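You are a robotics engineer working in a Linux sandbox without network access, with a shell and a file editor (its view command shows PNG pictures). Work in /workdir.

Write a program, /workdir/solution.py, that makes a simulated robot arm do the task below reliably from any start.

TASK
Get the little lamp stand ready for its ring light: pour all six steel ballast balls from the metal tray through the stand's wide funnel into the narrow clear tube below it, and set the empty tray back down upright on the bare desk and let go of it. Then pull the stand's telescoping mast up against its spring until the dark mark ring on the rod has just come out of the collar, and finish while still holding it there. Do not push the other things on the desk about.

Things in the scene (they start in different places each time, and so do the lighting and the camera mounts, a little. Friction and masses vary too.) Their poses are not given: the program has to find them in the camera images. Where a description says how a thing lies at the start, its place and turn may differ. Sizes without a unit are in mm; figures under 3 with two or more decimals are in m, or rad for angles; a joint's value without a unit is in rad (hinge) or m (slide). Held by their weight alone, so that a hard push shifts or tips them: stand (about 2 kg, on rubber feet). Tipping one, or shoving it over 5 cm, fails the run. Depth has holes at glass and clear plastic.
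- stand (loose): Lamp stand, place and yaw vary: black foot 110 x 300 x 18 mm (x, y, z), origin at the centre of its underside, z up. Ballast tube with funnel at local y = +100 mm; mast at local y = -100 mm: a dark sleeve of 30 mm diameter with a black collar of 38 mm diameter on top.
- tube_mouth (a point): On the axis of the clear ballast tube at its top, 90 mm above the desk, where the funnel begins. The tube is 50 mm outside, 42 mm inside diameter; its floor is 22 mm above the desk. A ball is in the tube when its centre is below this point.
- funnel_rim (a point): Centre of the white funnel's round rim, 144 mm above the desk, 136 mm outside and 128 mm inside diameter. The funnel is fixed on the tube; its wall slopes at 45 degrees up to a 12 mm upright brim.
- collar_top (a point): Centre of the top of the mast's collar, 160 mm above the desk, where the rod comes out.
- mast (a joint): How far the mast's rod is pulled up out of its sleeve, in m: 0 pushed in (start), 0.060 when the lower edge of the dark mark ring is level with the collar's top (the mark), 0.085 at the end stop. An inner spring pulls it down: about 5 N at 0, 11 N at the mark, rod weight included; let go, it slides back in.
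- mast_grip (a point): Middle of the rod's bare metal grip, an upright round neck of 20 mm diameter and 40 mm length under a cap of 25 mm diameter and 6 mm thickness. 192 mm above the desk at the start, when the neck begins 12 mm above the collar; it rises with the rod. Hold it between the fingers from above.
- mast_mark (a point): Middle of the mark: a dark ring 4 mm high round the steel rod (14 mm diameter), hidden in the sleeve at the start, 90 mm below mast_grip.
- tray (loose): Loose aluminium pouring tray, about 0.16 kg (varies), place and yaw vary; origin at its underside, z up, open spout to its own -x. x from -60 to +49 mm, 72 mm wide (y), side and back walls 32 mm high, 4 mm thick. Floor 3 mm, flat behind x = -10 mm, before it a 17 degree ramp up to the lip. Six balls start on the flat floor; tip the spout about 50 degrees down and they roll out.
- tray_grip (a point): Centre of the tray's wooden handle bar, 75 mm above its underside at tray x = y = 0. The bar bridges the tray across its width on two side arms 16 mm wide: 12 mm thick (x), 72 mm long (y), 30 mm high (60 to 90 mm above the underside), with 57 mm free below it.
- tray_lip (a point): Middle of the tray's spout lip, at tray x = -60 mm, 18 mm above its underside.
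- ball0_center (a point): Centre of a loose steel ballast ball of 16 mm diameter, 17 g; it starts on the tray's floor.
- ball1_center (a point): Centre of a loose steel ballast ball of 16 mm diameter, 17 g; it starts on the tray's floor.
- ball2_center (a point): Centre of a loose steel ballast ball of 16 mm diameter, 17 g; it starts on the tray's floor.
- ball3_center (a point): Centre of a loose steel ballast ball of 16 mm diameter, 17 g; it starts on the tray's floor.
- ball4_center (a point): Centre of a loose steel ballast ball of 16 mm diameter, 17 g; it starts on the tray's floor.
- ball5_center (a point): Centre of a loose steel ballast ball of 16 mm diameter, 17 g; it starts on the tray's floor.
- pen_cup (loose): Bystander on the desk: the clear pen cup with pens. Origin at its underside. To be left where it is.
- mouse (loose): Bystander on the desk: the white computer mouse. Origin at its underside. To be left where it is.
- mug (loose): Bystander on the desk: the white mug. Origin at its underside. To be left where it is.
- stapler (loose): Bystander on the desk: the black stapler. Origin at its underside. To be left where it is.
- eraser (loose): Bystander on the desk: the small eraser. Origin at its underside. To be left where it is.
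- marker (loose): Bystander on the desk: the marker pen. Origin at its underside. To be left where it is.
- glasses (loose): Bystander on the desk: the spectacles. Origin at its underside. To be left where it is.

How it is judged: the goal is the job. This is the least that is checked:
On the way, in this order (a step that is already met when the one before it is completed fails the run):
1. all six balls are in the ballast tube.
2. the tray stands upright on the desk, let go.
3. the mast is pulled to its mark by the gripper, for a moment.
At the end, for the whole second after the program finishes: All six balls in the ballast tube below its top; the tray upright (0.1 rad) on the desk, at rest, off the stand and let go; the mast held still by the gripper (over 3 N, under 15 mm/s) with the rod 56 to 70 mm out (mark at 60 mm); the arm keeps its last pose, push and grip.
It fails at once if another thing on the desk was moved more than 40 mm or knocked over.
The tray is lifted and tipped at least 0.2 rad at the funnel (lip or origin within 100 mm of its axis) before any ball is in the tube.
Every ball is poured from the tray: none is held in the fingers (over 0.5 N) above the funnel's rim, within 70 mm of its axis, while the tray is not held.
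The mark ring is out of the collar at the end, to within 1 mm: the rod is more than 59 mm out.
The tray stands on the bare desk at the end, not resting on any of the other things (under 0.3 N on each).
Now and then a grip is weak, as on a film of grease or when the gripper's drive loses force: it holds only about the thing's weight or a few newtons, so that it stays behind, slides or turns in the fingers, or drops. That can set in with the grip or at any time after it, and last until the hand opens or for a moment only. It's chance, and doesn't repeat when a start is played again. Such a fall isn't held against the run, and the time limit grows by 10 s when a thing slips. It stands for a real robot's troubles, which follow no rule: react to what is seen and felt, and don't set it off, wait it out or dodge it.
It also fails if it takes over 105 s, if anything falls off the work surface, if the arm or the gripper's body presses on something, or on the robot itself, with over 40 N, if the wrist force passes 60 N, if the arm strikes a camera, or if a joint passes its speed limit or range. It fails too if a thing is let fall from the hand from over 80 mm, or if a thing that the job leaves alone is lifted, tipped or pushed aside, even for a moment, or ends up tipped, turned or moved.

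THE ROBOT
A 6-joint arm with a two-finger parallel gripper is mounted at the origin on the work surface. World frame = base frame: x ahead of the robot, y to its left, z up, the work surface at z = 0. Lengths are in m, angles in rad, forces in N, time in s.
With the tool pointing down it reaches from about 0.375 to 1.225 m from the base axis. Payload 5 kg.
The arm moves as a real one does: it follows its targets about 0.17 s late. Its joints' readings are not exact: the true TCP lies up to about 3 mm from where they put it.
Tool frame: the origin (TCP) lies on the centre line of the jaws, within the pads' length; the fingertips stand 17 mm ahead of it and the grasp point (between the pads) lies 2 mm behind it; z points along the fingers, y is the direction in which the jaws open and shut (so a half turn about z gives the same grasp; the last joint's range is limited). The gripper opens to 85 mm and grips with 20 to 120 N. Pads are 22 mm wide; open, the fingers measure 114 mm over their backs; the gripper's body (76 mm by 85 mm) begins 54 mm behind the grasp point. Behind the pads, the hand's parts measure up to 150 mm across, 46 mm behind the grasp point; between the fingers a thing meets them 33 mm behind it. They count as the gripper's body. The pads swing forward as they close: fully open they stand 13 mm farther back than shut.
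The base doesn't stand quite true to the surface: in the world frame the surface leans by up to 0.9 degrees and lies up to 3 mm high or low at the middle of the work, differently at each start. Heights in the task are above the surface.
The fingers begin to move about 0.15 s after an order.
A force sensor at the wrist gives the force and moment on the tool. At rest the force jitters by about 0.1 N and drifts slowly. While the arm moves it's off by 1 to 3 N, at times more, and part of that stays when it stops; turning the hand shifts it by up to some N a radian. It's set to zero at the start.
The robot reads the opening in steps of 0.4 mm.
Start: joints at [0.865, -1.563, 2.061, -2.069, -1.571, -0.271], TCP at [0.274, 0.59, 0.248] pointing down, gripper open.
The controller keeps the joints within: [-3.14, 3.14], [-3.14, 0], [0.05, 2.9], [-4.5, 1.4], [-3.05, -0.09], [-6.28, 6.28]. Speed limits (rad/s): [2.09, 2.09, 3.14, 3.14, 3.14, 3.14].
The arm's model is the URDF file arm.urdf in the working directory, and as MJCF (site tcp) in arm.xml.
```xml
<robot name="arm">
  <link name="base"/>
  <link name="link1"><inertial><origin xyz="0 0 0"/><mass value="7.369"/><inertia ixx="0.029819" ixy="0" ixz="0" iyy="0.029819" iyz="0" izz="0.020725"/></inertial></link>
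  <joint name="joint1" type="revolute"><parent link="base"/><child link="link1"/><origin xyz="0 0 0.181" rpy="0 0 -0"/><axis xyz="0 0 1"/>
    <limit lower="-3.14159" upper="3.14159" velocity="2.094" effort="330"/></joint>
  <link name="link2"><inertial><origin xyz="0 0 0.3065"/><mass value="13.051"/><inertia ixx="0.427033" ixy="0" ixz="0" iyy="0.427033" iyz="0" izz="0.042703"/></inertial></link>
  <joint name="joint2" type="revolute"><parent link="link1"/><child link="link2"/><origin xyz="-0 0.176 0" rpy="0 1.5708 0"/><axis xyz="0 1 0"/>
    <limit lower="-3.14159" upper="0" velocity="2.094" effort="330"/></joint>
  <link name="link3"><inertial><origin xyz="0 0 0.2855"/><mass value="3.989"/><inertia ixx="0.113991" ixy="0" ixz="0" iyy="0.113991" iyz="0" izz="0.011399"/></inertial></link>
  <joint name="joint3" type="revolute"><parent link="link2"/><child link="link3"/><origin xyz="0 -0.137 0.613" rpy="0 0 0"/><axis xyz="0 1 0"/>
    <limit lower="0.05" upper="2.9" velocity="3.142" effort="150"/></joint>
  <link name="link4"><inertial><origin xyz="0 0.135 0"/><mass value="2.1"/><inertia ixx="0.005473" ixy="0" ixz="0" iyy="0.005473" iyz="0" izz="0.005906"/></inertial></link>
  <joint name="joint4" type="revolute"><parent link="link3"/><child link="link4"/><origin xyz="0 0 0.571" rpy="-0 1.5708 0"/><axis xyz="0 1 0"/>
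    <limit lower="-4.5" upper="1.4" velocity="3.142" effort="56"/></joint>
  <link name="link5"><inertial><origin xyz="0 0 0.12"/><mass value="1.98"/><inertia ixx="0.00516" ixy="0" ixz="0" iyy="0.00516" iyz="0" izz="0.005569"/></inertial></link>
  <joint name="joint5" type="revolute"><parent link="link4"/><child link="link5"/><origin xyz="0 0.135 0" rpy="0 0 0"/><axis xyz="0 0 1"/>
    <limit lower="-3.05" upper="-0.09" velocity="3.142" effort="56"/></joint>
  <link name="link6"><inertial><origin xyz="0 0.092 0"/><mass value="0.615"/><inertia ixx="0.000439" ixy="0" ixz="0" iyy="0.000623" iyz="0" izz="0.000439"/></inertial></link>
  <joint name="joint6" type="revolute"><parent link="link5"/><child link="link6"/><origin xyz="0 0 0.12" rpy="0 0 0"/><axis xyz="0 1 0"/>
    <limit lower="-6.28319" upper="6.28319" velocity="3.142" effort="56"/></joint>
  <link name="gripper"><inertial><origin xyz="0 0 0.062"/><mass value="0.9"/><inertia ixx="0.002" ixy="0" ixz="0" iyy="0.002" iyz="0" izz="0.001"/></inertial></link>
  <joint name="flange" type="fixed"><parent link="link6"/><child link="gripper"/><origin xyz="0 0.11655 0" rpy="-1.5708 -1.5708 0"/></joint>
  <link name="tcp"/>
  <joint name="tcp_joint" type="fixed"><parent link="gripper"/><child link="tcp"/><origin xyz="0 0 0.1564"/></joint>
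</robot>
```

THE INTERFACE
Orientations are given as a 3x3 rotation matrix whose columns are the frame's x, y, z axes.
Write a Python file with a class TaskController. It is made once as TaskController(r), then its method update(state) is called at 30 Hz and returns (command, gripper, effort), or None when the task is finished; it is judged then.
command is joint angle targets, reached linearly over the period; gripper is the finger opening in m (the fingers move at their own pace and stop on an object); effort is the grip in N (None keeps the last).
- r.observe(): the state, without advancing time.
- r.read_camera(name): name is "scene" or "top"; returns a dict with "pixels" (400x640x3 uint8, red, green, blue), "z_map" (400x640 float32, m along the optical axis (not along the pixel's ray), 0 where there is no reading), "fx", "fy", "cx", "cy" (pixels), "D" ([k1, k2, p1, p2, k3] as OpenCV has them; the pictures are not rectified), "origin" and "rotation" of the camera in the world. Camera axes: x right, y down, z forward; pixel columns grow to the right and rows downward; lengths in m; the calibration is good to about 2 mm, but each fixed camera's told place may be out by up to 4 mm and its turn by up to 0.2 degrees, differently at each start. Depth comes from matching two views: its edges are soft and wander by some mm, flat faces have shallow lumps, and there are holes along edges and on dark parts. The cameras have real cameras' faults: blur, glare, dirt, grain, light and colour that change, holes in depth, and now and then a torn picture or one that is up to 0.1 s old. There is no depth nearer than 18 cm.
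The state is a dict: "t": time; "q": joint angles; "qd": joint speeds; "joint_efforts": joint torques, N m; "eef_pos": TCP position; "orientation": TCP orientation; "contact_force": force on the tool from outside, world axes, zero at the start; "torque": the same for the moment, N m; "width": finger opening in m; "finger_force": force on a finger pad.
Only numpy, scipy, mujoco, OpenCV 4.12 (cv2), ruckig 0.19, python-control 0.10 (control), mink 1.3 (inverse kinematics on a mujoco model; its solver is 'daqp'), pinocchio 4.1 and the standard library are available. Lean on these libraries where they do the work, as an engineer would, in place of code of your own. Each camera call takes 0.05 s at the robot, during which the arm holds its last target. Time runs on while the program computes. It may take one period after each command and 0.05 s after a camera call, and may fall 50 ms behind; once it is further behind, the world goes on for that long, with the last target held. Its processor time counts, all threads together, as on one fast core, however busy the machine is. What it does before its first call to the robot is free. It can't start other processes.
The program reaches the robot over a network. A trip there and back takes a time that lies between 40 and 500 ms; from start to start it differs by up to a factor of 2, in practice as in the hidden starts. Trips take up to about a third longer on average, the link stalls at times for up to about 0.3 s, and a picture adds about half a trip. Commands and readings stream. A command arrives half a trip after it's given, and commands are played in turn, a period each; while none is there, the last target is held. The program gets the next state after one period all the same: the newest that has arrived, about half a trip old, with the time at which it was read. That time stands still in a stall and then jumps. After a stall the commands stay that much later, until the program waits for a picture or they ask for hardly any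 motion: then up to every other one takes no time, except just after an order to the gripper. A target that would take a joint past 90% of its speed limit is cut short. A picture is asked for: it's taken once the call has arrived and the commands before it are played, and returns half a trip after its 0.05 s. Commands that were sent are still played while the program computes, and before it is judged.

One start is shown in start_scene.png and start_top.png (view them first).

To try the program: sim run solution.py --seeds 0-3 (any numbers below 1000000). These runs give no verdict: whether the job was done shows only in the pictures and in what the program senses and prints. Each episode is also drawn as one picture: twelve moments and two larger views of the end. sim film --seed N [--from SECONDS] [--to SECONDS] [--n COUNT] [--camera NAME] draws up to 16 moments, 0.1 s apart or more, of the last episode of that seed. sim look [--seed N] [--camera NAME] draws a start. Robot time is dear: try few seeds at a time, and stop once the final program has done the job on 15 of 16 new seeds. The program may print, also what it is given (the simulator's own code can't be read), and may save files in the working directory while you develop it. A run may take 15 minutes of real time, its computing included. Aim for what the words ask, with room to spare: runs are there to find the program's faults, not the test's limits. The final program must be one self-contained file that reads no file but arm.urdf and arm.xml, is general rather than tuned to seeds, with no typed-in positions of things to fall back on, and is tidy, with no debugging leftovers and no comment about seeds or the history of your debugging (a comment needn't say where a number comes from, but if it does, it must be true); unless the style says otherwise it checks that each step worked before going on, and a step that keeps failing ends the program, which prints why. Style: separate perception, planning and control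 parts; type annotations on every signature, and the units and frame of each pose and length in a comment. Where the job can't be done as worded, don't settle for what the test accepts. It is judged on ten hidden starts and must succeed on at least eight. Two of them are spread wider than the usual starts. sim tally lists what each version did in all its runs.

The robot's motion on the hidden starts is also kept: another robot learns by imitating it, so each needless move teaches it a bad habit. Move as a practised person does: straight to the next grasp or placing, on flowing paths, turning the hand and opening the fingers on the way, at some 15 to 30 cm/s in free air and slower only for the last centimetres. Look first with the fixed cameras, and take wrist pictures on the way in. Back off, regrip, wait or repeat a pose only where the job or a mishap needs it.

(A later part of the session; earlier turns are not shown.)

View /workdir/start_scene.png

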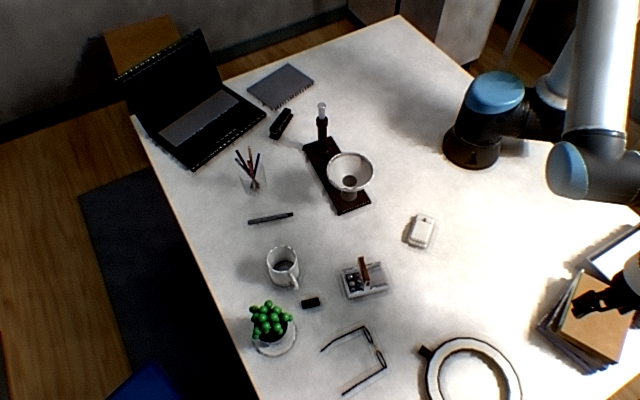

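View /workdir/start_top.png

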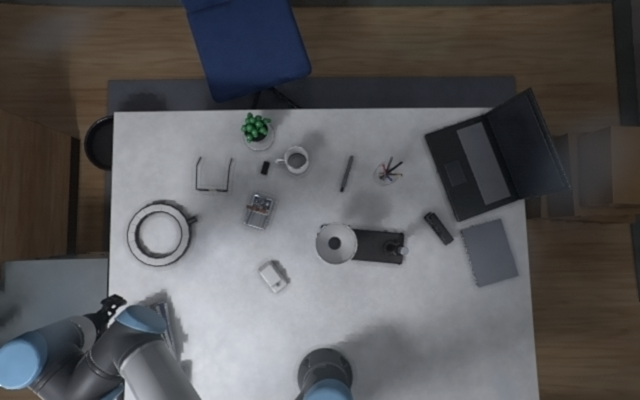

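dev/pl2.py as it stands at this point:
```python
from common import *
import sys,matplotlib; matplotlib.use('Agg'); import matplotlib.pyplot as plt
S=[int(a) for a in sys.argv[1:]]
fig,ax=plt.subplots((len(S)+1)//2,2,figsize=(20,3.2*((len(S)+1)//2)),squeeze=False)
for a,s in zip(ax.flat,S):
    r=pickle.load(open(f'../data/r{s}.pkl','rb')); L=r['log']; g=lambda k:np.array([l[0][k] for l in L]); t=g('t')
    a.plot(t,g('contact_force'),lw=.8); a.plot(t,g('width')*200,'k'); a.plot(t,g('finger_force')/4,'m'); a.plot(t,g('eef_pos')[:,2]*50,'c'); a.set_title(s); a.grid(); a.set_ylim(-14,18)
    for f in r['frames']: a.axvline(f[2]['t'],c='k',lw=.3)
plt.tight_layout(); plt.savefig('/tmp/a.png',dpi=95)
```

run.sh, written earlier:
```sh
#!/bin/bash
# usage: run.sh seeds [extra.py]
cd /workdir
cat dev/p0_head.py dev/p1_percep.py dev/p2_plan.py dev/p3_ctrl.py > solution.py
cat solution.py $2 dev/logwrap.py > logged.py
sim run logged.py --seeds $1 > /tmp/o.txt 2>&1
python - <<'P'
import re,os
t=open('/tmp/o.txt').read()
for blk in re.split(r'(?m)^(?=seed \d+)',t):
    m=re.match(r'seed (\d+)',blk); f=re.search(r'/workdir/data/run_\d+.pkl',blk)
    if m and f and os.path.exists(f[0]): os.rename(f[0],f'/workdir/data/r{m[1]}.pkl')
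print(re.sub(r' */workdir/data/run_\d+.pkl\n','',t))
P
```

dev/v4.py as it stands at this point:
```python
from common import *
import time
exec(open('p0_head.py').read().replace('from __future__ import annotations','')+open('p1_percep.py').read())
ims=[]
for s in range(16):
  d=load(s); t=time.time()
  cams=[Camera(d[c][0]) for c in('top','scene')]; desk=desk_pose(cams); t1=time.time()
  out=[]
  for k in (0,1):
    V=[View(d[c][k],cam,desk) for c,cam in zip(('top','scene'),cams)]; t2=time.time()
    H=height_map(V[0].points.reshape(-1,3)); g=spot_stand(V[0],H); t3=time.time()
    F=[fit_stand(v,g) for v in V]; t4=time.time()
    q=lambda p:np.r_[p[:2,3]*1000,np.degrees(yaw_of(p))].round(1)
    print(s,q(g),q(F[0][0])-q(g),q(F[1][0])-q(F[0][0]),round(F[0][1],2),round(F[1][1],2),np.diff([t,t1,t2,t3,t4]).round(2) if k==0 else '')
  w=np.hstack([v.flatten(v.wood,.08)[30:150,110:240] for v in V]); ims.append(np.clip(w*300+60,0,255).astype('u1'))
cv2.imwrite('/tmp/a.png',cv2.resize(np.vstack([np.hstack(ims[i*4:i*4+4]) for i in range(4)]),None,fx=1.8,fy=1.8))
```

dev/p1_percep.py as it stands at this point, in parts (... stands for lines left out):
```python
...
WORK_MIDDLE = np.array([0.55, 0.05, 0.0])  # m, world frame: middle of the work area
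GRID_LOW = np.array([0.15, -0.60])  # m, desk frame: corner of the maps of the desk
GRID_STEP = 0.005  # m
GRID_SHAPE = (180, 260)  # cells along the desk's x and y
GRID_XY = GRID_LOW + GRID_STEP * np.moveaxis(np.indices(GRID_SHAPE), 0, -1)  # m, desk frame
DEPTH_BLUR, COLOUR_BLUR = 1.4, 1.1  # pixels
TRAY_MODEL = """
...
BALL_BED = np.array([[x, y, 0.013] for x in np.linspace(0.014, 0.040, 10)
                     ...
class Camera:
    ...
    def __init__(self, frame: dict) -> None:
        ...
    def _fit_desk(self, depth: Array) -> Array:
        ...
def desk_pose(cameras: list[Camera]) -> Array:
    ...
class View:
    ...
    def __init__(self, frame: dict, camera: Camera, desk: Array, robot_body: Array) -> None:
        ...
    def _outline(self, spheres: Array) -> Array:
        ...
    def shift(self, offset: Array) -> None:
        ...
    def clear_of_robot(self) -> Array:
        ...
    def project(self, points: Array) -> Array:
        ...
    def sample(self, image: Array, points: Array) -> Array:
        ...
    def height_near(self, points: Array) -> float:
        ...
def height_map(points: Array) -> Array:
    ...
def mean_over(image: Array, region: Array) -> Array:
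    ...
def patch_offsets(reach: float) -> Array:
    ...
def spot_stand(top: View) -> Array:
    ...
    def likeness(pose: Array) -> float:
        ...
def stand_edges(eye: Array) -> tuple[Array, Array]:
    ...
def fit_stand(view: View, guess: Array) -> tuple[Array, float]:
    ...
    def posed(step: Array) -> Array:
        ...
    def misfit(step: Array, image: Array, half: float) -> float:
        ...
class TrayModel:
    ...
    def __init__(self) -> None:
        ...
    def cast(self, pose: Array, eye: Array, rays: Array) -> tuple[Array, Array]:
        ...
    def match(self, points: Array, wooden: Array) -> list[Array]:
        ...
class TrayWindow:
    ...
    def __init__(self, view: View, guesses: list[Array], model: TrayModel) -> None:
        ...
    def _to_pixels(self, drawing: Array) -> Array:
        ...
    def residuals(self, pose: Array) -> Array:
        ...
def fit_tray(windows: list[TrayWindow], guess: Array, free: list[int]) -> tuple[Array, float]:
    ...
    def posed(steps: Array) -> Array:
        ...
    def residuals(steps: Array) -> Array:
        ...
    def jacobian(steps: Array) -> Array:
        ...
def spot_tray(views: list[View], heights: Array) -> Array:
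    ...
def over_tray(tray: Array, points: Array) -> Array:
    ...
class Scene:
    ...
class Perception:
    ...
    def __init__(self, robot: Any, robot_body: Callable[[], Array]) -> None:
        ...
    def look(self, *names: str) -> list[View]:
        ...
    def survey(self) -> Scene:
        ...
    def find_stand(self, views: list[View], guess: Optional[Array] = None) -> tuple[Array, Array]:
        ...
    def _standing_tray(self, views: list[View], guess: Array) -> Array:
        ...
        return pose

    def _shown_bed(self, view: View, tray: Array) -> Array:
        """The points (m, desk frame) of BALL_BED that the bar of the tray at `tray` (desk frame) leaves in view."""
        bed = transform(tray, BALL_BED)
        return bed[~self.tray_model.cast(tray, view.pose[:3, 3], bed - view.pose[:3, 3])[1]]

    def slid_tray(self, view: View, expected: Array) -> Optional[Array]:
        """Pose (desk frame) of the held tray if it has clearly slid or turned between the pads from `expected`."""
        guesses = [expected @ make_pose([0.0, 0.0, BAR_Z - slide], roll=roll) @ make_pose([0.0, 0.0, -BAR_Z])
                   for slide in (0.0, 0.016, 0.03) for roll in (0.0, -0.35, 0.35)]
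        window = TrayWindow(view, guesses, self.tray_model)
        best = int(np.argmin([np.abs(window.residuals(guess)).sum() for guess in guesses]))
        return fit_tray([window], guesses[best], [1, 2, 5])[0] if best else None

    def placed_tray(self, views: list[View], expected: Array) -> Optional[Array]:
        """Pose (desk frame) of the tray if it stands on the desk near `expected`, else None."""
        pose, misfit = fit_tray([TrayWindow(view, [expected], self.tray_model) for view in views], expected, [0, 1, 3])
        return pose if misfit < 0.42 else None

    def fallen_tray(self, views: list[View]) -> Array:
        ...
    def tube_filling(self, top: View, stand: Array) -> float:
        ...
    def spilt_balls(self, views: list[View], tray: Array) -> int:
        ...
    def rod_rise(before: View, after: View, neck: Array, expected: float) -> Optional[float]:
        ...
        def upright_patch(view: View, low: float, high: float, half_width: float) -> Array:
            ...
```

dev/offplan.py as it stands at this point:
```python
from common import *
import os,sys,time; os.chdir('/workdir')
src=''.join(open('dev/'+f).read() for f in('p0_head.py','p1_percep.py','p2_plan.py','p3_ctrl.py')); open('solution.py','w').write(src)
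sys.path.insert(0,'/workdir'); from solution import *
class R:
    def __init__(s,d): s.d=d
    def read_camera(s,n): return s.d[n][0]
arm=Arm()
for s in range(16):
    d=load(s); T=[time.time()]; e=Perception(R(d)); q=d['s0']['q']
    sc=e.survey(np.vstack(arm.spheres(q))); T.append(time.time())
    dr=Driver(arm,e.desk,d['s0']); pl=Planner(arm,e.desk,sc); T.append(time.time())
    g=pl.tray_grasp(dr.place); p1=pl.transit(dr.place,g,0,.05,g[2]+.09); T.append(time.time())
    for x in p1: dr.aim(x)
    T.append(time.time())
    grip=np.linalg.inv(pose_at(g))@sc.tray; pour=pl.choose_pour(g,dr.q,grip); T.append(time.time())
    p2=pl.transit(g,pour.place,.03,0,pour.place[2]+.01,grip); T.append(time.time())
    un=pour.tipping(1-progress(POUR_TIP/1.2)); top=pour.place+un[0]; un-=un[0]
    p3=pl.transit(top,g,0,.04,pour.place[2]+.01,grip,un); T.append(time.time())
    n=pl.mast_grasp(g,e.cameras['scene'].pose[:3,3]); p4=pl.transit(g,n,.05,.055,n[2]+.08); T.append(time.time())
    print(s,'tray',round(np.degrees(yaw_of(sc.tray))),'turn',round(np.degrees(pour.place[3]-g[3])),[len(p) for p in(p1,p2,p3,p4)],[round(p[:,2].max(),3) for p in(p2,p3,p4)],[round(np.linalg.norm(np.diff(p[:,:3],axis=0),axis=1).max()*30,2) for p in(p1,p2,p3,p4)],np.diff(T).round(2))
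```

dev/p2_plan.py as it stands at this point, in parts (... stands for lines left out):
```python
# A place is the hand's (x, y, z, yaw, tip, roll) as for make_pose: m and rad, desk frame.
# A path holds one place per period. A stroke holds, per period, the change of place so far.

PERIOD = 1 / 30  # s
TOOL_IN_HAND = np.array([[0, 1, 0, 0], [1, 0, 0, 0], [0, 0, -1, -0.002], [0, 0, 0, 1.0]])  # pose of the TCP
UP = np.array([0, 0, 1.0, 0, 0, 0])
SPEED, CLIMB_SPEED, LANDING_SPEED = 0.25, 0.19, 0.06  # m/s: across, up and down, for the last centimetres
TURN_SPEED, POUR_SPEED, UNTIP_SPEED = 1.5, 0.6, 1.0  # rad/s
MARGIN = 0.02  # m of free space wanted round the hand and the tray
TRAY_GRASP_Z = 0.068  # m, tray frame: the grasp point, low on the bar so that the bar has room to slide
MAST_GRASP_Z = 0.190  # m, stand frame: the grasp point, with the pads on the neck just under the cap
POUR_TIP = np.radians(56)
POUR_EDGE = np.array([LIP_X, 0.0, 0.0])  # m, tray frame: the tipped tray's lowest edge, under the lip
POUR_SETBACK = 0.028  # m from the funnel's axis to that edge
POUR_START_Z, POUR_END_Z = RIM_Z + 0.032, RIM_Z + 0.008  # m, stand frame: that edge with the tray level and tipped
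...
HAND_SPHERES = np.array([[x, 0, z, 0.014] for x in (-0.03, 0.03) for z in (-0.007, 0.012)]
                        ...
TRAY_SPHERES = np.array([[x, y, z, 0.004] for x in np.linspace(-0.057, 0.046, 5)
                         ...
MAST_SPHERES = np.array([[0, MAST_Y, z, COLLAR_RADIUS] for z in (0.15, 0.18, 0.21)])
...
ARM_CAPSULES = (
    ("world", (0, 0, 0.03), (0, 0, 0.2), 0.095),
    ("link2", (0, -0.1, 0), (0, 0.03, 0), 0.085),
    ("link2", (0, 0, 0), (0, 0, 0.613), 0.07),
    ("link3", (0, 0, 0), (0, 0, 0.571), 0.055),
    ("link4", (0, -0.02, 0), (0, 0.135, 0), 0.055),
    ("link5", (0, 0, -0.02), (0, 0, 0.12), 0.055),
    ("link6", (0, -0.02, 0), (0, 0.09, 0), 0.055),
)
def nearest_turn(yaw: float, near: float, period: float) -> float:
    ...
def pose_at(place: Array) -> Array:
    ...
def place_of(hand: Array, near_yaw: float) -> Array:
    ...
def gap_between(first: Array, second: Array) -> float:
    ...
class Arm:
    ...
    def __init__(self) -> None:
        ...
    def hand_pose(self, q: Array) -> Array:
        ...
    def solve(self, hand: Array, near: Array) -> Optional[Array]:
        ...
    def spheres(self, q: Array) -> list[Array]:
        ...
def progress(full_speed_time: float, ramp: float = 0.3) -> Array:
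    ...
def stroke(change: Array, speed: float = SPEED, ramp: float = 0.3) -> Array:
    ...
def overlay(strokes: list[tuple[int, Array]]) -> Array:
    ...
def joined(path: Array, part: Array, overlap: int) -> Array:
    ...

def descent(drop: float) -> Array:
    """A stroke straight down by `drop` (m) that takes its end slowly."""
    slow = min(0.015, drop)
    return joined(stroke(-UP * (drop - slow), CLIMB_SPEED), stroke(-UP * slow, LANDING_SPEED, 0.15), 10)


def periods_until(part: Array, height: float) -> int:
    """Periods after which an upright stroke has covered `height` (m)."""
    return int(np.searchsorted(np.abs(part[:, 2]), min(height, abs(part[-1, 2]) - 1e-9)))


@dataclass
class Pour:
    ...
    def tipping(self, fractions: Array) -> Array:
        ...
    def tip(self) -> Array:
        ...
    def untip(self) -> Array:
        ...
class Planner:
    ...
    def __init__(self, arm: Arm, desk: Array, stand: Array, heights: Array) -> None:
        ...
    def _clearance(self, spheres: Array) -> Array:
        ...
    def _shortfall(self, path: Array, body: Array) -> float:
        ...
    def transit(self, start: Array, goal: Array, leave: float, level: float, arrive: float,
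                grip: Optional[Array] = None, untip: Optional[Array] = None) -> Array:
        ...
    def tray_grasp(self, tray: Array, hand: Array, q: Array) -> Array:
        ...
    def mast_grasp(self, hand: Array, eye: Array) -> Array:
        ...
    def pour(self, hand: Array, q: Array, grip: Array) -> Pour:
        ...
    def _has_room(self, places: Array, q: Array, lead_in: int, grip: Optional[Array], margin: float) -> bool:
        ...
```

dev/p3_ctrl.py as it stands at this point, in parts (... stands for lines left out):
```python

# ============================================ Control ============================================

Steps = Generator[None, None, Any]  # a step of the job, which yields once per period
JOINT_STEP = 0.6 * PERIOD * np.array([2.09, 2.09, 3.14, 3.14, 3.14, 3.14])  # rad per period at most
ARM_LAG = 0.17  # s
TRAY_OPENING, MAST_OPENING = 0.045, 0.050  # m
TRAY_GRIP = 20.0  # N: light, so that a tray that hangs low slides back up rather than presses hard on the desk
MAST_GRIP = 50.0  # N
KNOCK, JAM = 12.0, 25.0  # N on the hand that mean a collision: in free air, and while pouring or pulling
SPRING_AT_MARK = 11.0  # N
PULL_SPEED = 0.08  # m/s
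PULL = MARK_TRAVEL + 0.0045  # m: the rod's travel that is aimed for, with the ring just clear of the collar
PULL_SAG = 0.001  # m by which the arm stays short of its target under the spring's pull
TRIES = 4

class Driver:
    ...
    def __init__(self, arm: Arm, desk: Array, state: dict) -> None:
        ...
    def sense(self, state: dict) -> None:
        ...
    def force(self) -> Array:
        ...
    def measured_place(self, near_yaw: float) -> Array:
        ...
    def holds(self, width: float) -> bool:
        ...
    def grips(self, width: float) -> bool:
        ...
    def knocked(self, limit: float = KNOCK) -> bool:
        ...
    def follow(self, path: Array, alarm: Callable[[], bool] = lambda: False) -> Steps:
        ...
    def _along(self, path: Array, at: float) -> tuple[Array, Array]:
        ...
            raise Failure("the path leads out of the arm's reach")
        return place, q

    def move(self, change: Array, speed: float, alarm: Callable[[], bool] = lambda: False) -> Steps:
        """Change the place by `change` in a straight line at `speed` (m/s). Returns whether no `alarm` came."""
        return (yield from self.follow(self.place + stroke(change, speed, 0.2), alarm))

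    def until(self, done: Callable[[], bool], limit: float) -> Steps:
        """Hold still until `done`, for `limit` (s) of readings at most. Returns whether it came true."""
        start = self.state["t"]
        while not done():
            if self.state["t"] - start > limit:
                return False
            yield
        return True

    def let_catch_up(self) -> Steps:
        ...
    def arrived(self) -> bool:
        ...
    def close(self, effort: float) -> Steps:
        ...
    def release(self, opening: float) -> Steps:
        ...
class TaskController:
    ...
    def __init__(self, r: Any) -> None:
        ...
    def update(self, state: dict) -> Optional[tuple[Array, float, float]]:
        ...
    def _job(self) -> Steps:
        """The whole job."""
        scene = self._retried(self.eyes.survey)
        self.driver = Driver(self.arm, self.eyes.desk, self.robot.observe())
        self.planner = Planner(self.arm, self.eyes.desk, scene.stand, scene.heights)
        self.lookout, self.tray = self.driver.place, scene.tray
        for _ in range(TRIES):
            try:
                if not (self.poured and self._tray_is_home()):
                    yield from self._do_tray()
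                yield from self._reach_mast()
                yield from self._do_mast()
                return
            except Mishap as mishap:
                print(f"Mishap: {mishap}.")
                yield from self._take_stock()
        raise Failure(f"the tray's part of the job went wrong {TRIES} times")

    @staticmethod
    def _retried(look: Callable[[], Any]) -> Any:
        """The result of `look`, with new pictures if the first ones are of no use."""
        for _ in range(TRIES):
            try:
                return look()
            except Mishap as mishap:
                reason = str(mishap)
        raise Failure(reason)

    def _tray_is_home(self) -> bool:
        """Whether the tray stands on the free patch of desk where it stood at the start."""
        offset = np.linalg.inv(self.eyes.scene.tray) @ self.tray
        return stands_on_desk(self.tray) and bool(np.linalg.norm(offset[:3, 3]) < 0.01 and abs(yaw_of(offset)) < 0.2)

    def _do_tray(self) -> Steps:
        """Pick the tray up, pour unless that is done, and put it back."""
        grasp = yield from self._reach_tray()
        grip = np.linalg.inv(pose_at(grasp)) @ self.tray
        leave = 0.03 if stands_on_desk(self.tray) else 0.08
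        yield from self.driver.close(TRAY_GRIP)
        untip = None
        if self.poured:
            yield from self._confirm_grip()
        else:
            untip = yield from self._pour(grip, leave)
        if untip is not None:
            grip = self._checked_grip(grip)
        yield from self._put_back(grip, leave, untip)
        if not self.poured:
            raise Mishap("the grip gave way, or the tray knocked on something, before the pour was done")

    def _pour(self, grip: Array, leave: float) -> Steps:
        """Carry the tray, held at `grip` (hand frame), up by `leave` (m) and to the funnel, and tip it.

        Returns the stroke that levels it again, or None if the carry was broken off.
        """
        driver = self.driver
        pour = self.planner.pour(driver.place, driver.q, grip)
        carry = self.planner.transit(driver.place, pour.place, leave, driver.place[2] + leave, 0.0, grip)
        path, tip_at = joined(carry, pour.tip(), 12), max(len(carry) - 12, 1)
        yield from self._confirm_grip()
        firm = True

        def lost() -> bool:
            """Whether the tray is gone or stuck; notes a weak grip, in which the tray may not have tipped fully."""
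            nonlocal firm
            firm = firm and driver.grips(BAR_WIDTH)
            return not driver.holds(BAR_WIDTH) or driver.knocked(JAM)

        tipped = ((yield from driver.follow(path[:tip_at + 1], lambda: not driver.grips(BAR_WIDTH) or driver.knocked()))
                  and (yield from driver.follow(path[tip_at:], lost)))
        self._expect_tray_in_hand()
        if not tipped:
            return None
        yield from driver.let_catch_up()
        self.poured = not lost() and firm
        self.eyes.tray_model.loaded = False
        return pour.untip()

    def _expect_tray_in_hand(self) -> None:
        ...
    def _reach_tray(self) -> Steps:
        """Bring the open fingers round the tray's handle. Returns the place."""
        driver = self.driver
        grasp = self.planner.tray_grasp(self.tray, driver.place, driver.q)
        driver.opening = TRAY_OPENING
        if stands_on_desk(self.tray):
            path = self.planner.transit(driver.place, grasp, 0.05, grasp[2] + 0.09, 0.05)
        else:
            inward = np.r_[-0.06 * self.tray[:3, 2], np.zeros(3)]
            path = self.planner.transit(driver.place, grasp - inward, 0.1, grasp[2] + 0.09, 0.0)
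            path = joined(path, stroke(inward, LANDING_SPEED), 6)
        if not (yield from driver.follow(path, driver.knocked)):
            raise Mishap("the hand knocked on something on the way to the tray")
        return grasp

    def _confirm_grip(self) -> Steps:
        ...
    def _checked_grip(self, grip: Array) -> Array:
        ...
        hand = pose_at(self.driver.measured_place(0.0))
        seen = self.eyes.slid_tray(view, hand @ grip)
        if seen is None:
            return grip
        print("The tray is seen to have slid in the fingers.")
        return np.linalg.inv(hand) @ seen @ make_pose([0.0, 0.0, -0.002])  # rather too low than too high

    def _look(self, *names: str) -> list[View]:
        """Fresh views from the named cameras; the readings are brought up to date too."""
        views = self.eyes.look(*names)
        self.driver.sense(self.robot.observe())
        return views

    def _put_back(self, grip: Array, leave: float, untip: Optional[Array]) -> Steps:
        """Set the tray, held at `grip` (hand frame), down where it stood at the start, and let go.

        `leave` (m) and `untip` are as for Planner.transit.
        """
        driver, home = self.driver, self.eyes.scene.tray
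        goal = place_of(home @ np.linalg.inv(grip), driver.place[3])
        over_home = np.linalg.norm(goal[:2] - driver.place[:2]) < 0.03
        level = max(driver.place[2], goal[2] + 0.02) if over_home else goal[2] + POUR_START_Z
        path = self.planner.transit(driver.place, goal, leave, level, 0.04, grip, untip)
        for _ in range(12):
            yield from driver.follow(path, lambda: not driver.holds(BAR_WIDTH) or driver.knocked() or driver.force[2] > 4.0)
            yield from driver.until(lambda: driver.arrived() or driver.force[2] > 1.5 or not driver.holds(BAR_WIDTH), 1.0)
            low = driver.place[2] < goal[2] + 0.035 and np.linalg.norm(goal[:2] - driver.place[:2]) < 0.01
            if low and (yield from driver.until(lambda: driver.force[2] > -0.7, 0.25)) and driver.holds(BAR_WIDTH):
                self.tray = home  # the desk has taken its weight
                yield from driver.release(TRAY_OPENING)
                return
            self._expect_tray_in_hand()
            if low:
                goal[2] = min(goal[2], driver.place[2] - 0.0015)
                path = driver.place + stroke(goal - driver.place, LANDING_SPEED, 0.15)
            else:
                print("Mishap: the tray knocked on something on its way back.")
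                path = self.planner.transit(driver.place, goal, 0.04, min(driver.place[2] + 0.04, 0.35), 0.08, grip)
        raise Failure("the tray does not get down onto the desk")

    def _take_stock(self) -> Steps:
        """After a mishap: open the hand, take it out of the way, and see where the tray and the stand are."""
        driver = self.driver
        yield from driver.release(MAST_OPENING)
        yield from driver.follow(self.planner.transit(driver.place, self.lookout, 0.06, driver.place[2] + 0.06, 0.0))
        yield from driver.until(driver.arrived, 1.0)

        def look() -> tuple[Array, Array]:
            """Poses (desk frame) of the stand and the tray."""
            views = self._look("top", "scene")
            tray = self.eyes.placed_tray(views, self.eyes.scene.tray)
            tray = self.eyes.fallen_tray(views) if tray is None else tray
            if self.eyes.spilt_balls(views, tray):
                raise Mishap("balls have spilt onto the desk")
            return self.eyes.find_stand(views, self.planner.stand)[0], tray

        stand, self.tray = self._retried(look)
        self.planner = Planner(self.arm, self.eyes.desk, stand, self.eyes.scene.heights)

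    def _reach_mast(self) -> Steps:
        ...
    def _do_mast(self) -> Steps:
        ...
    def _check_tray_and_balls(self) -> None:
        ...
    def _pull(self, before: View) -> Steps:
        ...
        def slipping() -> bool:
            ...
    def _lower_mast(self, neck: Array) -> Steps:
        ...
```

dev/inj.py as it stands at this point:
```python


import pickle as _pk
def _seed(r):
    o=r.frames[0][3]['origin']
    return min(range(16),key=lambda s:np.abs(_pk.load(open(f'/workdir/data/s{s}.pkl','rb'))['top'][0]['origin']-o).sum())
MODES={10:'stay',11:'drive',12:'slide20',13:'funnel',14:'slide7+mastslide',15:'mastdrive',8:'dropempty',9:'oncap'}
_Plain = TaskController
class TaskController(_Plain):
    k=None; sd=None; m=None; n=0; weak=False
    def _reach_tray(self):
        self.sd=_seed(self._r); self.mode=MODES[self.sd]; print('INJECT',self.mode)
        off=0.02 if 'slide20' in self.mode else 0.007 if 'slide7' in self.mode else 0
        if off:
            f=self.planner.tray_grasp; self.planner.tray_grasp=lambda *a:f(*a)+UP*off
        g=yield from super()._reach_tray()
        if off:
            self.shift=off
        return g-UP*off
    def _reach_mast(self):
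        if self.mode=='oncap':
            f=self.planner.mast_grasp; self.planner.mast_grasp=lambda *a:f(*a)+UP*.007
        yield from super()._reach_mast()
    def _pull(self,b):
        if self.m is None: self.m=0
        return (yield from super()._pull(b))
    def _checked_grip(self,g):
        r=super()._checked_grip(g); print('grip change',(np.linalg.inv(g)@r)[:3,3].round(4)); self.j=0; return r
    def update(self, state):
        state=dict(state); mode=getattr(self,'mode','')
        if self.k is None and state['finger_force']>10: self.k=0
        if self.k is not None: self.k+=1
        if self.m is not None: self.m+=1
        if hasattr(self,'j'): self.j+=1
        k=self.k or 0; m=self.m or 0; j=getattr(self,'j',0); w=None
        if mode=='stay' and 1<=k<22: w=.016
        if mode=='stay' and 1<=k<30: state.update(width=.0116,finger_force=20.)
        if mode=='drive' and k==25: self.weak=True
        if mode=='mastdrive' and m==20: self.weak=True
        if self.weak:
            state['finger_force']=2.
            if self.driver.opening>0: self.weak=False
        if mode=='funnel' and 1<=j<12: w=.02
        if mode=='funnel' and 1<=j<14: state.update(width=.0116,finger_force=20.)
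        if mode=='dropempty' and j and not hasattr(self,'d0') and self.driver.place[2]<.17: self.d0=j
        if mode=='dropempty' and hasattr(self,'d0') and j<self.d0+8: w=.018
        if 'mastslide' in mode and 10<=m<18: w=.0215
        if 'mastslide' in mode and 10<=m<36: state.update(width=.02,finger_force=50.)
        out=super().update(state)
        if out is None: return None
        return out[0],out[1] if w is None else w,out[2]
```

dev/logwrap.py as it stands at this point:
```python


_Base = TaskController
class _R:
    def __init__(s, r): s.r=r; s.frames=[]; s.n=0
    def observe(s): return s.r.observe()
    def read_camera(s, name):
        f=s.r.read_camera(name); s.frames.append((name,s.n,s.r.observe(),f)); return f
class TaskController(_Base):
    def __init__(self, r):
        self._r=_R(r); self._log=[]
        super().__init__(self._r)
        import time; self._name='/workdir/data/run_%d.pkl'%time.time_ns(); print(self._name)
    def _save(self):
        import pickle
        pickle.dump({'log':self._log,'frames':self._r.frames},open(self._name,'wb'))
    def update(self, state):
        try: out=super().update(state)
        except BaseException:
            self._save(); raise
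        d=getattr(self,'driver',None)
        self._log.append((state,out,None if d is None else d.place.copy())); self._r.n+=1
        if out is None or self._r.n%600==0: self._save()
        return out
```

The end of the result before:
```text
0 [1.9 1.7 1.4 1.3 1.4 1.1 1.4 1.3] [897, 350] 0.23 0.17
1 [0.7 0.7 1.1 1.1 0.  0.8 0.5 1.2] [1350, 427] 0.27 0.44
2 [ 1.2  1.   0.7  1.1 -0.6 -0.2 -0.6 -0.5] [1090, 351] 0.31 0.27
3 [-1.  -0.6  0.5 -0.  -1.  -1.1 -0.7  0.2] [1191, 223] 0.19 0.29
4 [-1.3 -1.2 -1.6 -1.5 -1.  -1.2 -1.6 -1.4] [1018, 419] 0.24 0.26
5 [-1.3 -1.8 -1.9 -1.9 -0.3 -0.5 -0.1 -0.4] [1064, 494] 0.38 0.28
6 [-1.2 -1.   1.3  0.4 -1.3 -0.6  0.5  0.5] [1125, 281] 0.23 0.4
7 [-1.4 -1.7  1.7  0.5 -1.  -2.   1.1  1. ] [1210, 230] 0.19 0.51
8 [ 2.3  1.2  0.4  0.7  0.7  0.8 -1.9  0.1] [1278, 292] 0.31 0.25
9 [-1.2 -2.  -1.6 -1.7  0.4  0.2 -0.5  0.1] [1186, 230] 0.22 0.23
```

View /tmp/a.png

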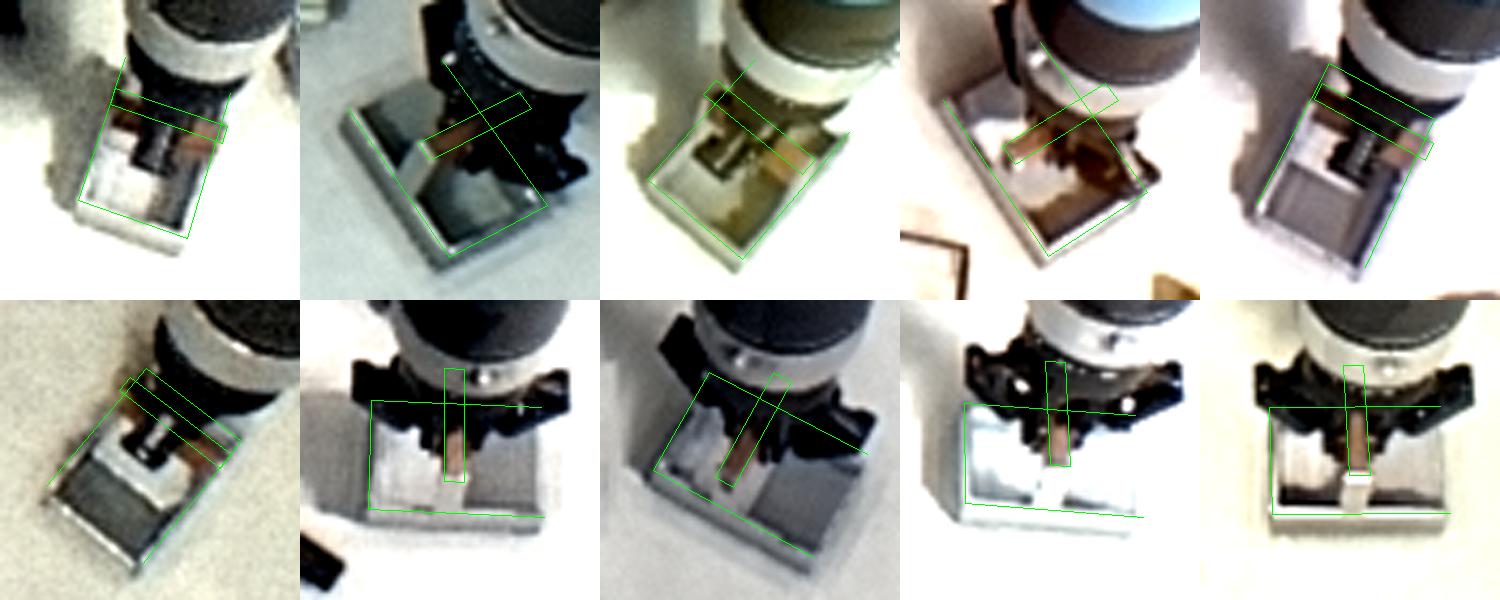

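```bash
cd /workdir/dev; python - <<'E'
def rep(a,b):
    global s
    assert a in s,a
    s=s.replace(a,b)
def between(a,b,new):
    global s
    i=s.index(a); j=s.index(b,i); s=s[:i]+new+s[j:]
s=open('p1_percep.py').read()
between("    def slid_tray(","    def placed_tray(",'''    def hanging_tray(self, view: View, expected: Array) -> Array:
        """Pose (desk frame) of the tray held just above the desk; it may have slid or turned from `expected`."""
        guesses = [expected @ make_pose([0.0, 0.0, -slide]) for slide in (0.0, 0.012, 0.024, 0.036)]
        window = TrayWindow(view, guesses, self.tray_model)
        guess = min(guesses, key=lambda pose: np.abs(window.residuals(pose)).sum())
        return fit_tray([TrayWindow(view, [guess], self.tray_model)], guess, [0, 1, 2, 5])[0]

''')
open('p1_percep.py','w').write(s)

s=open('p2_plan.py').read()
rep("TURN_SPEED, POUR_SPEED","TOUCH_SPEED, TOUCH_ZONE = 0.008, 0.005  # m/s and m: the very end of setting the tray down\nTURN_SPEED, POUR_SPEED")
rep('''def periods_until(''','''def touchdown(change: Array) -> Array:
    """A stroke that lowers by `change` onto the desk, rests, and then feels further down in case the desk is not there."""
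    slow = np.clip(-change[2], 0.0, TOUCH_ZONE)
    landing = joined(stroke(change + UP * slow, 0.1, 0.2), stroke(-UP * slow, TOUCH_SPEED, 0.1), 6)
    return joined(landing, stroke(-UP * 0.015, TOUCH_SPEED / 2, 0.1), -15)


def periods_until(''')
open('p2_plan.py','w').write(s)

s=open('p3_ctrl.py').read()
between("TRAY_GRIP = 20.0","KNOCK, JAM","""TRAY_GRIP, MAST_GRIP = 30.0, 50.0  # N
HOVER = 0.042  # m above the desk at which the tray is looked at: more than it can have slid in the fingers
""")
rep('''    def until(self''','''    def feel_down(self, path: Array, alarm: Callable[[], bool]) -> Steps:
        """Run down a slow path until `alarm`, then at once take the target back up to the hand. Returns whether it came."""
        for place in path[1:]:
            if alarm():
                stop = self.place + UP * max(self.measured_place(0.0)[2] - self.place[2], 0.0)
                yield from self.follow(np.array([self.place, stop]))
                return True
            yield from self.follow(np.array([self.place, place]))
        return False

    def until(self''')
between("        for _ in range(TRIES):\n            try:\n                if not (self.poured","    @staticmethod",'''        for _ in range(TRIES):
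            try:
                if not (self.poured and self._tray_is_home()):
                    yield from self._do_tray()
                if self.poured:
                    yield from self._reach_mast()
                    yield from self._do_mast()
                    return
                print("Mishap: the grip gave way, or the tray knocked on something, before the pour was done.")
            except Mishap as mishap:
                print(f"Mishap: {mishap}.")
                yield from self._take_stock()
        raise Failure(f"the pour and putting the tray back went wrong {TRIES} times")

''')
between("        if untip is not None:\n            grip = self._checked","    def _pour(",'''        yield from self._bring_back(grip, leave, untip)
        yield from self._set_down(grip)

''')
rep("""        if stands_on_desk(self.tray):
            path = self.planner.transit(driver.place, grasp, 0.05""","""        if np.linalg.norm(grasp[:2] - driver.place[:2]) < 0.01:  # still round the handle
            path = driver.place + stroke(grasp - driver.place, LANDING_SPEED, 0.15)
        elif stands_on_desk(self.tray):
            path = self.planner.transit(driver.place, grasp, 0.05""")
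rep("""        yield from driver.let_catch_up()
        self.poured""","""        yield from driver.let_catch_up()
        self.poured""")
between("    def _checked_grip(","    def _look(","")
between("    def _put_back(","    def _take_stock(",'''    def _home_place(self, grip: Array) -> Array:
        """The place that stands the tray, held at `grip` (hand frame), where it stood at the start."""
        return place_of(self.eyes.scene.tray @ np.linalg.inv(grip), self.driver.place[3])

    def _bring_back(self, grip: Array, leave: float, untip: Optional[Array]) -> Steps:
        """Bring the tray, held at `grip` (hand frame), to HOVER over where it stood at the start, unless it is lower there.

        `leave` (m) and `untip` are as for Planner.transit.
        """
        driver = self.driver
        hover = self._home_place(grip) + UP * HOVER
        aside = np.linalg.norm(hover[:2] - driver.place[:2])
        if aside < 0.01 and driver.place[2] < hover[2]:
            return
        level = driver.place[2] if aside < 0.04 else hover[2] - HOVER + POUR_START_Z
        for _ in range(TRIES):
            path = self.planner.transit(driver.place, hover, leave, level, 0.015, grip, untip)
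            clear = yield from driver.follow(path, lambda: not driver.holds(BAR_WIDTH) or driver.knocked())
            self._expect_tray_in_hand()
            if clear:
                return
            print("Mishap: the tray knocked on something on its way back.")
            leave, level, untip = 0.04, driver.place[2] + 0.04, None
        raise Failure("the tray keeps knocking on something")

    def _set_down(self, grip: Array) -> Steps:
        """See whether the tray still hangs at `grip` (hand frame), lower it until the desk is felt, and let go."""
        driver = self.driver
        yield from driver.let_catch_up()
        view, = self._look("scene")
        self._expect_tray_in_hand()
        hand = pose_at(driver.measured_place(0.0))
        change = np.linalg.inv(hand @ grip) @ self.eyes.hanging_tray(view, hand @ grip)
        print("change", change[:3, 3].round(4), round(change[2, 1], 3)) #DEV
        if abs(change[2, 1]) > 0.15:
            print("The tray has turned in the fingers.")
            grip = grip @ change
        elif change[2, 3] < -0.003:
            print("The tray seems to have slid in the fingers.")
            grip = grip @ make_pose([0.0, 0.0, change[2, 3]])

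        def landed() -> bool:
            """Whether the desk pushes back, or has at least taken the weight off the slow hand, or the tray is gone."""
            slow = np.abs(driver.state["qd"]).max() < 0.03
            return driver.state["contact_force"][2] > 3.0 or (slow and driver.force[2] > -0.5) or not driver.holds(BAR_WIDTH)

        yield from driver.let_catch_up() if False else ()
        if not (yield from driver.feel_down(driver.place + touchdown(self._home_place(grip) - driver.place), landed)):
            raise Failure("the tray does not meet the desk")
        self._expect_tray_in_hand()
        self.tray = self.eyes.scene.tray
        yield from driver.release(TRAY_OPENING)

''')
rep("        yield from driver.let_catch_up() if False else ()\n","")
rep('''            slow = np.abs(driver.state["qd"]).max() < 0.03
''','''            slow = np.abs(driver.state["qd"]).max() < 0.03 and driver.measured_place(0.0)[2] < goal[2] + 0.002
''')
rep("        def landed()","        goal = self._home_place(grip)\n\n        def landed()")
rep("change[2, 3]])\n\n        goal","change[2, 3]])\n        goal")
rep("touchdown(self._home_place(grip) - driver.place)","touchdown(goal - driver.place)")
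open('p3_ctrl.py','w').write(s)
E
cat > logwrap.py <<'E'


import pickle as _pickle, time as _time
_Base = TaskController
class _R:
    def __init__(s, r, f): s.r=r; s.f=f; s.n=0
    def observe(s): return s.r.observe()
    def read_camera(s, name):
        f=s.r.read_camera(name); _pickle.dump(('frames',(name,s.n,s.r.observe(),f)),s.f); return f
class TaskController(_Base):
    def __init__(self, r):
        name='/workdir/data/run_%d.pkl'%_time.time_ns(); print(name)
        self._r=_R(r,open(name,'wb',buffering=0))
        super().__init__(self._r)
    def update(self, state):
        out=super().update(state)
        d=self.driver
        self._r.f.write(_pickle.dumps(('log',(state,out,None if d is None else d.place.copy())))); self._r.n+=1
        return out
E
python - <<'E'
s=open('/workdir/dev/run.sh').read()
s=s.replace("import re,os","import re,os,pickle").replace("os.rename(f[0],f'/workdir/data/r{m[1]}.pkl')","""
        r={'log':[],'frames':[]}; h=open(f[0],'rb')
        try:
            while True: k,v=pickle.load(h); r[k].append(v)
        except (EOFError,pickle.UnpicklingError): pass
        pickle.dump(r,open(f'/workdir/data/r{m[1]}.pkl','wb')); os.remove(f[0])""")
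open('/workdir/dev/run.sh','w').write(s)
s=open('/workdir/dev/inj.py').read()
s=s.replace("o=r.frames[0][3]['origin']","o=r.eyes.first['top'].camera.pose[:3,3]").replace("_seed(self._r)","_seed(self)")
s=s.replace("MODES={10:'stay',11:'drive',12:'slide20',13:'funnel',14:'slide7+mastslide',15:'mastdrive',8:'dropempty',9:'oncap'}","MODES={9:'slide4+oncap',11:'drive',12:'slide20+mastslide',13:'funnel'}")
s=s.replace("0.007 if 'slide7'","0.004 if 'slide4'").replace("if self.mode=='oncap'","if 'oncap' in self.mode")
s=s.replace("""    def _checked_grip(self,g):
        r=super()._checked_grip(g); print('grip change',(np.linalg.inv(g)@r)[:3,3].round(4)); self.j=0; return r
""","""    def _bring_back(self,*a):
        if not hasattr(self,'j'): self.j=0
        yield from super()._bring_back(*a)
""")
s=s.replace("if mode=='funnel' and 1<=j<12: w=.02","if mode=='funnel' and 8<=j<26: w=.035").replace("1<=j<14","8<=j<30")
s=s.replace("if mode=='drive' and k==25","if mode=='drive' and k==8")
s=s.replace("        if 'mastslide' in mode and 10<=m<18","        if 'mastslide' in mode and 10<=m<18")
s=s.replace("""    def _reach_mast(self):
        if 'oncap' in self.mode:
            f=self.planner.mast_grasp; self.planner.mast_grasp=lambda *a:f(*a)+UP*.007
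""","""    def _reach_mast(self):
        dz=.007 if 'oncap' in self.mode else -.003 if 'mastslide' in self.mode else 0
        f=self.planner.mast_grasp; self.planner.mast_grasp=lambda *a:f(*a)+UP*dz
""")
s=s.replace("finger_force=20.","finger_force=30.")
open('/workdir/dev/inj.py','w').write(s)
E
sed -i 's/--seeds $1/--seeds $1/' run.sh; ./run.sh 9,11,12,13 dev/inj.py; python pl2.py 9 11 12 13
```

View /tmp/a.png

```text
seed 9: ran (22.58 s, 0.33 s of it while the program computed)
  peaks (forces smoothed over 0.04 s; joint_speed as a share of its limit): {'wrist_N': 12.09, 'joint_speed': 0.36}
  printed:
    INJECT slide4+oncap
    change [-0.0005  0.0022 -0.0044] 0.007
    The tray seems to have slid in the fingers.
    fill 0.0215 True
    lifted 0.0642 seen 0.0637 [  1.  -1. -12.]
    Done: the mast is held 64 mm out.
seed 11: ran (24.67 s, 0.53 s of it while the program computed)
  peaks (forces smoothed over 0.04 s; joint_speed as a share of its limit): {'wrist_N': 11.99, 'joint_speed': 0.3}
  printed:
    INJECT drive
    change [ 0.0021  0.0013 -0.0029] 0.028
    Mishap: the grip gave way, or the tray knocked on something, before the pour was done.
    INJECT drive
    change [ 0.002   0.0012 -0.001 ] 0.013
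    fill 0.0184 True
    lifted 0.0643 seen 0.0648 [  1.   -1.4 -11.8]
    Done: the mast is held 64 mm out.
seed 12: ran (21.42 s, 0.68 s of it while the program computed)
  peaks (forces smoothed over 0.04 s; joint_speed as a share of its limit): {'wrist_N': 11.99, 'joint_speed': 0.48}
  printed:
    INJECT slide20+mastslide
    change [ 0.0043  0.0008 -0.0206] 0.01
    The tray seems to have slid in the fingers.
    fill 0.0224 True
    lifted 0.0643 seen 0.0568 [  1.   -1.3 -10.6]
    lifted 0.0719 seen 0.0639 [  0.6  -0.9 -11.7]
    Done: the mast is held 64 mm out.
seed 13: ran (25.62 s, 0.54 s of it while the program computed)
  peaks (forces smoothed over 0.04 s; joint_speed as a share of its limit): {'wrist_N': 11.98, 'joint_speed': 0.43}
  printed:
    INJECT funnel
    change [-0.0005  0.0028 -0.0223] 0.06
    The tray seems to have slid in the fingers.
    Mishap: the grip gave way, or the tray knocked on something, before the pour was done.
    INJECT funnel
    change [0.001  0.0012 0.0001] 0.021
    fill 0.0166 True
    lifted 0.0643 seen 0.0663 [  1.2  -0.9 -12.1]
    Done: the mast is held 64 mm out.
seed 9 drawn, picture: /workdir/pics/film_46_9.png
seed 11 drawn, picture: /workdir/pics/film_46_11.png
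seed 12 drawn, picture: /workdir/pics/film_46_12.png
seed 13 drawn, picture: /workdir/pics/film_46_13.png
4 run
```

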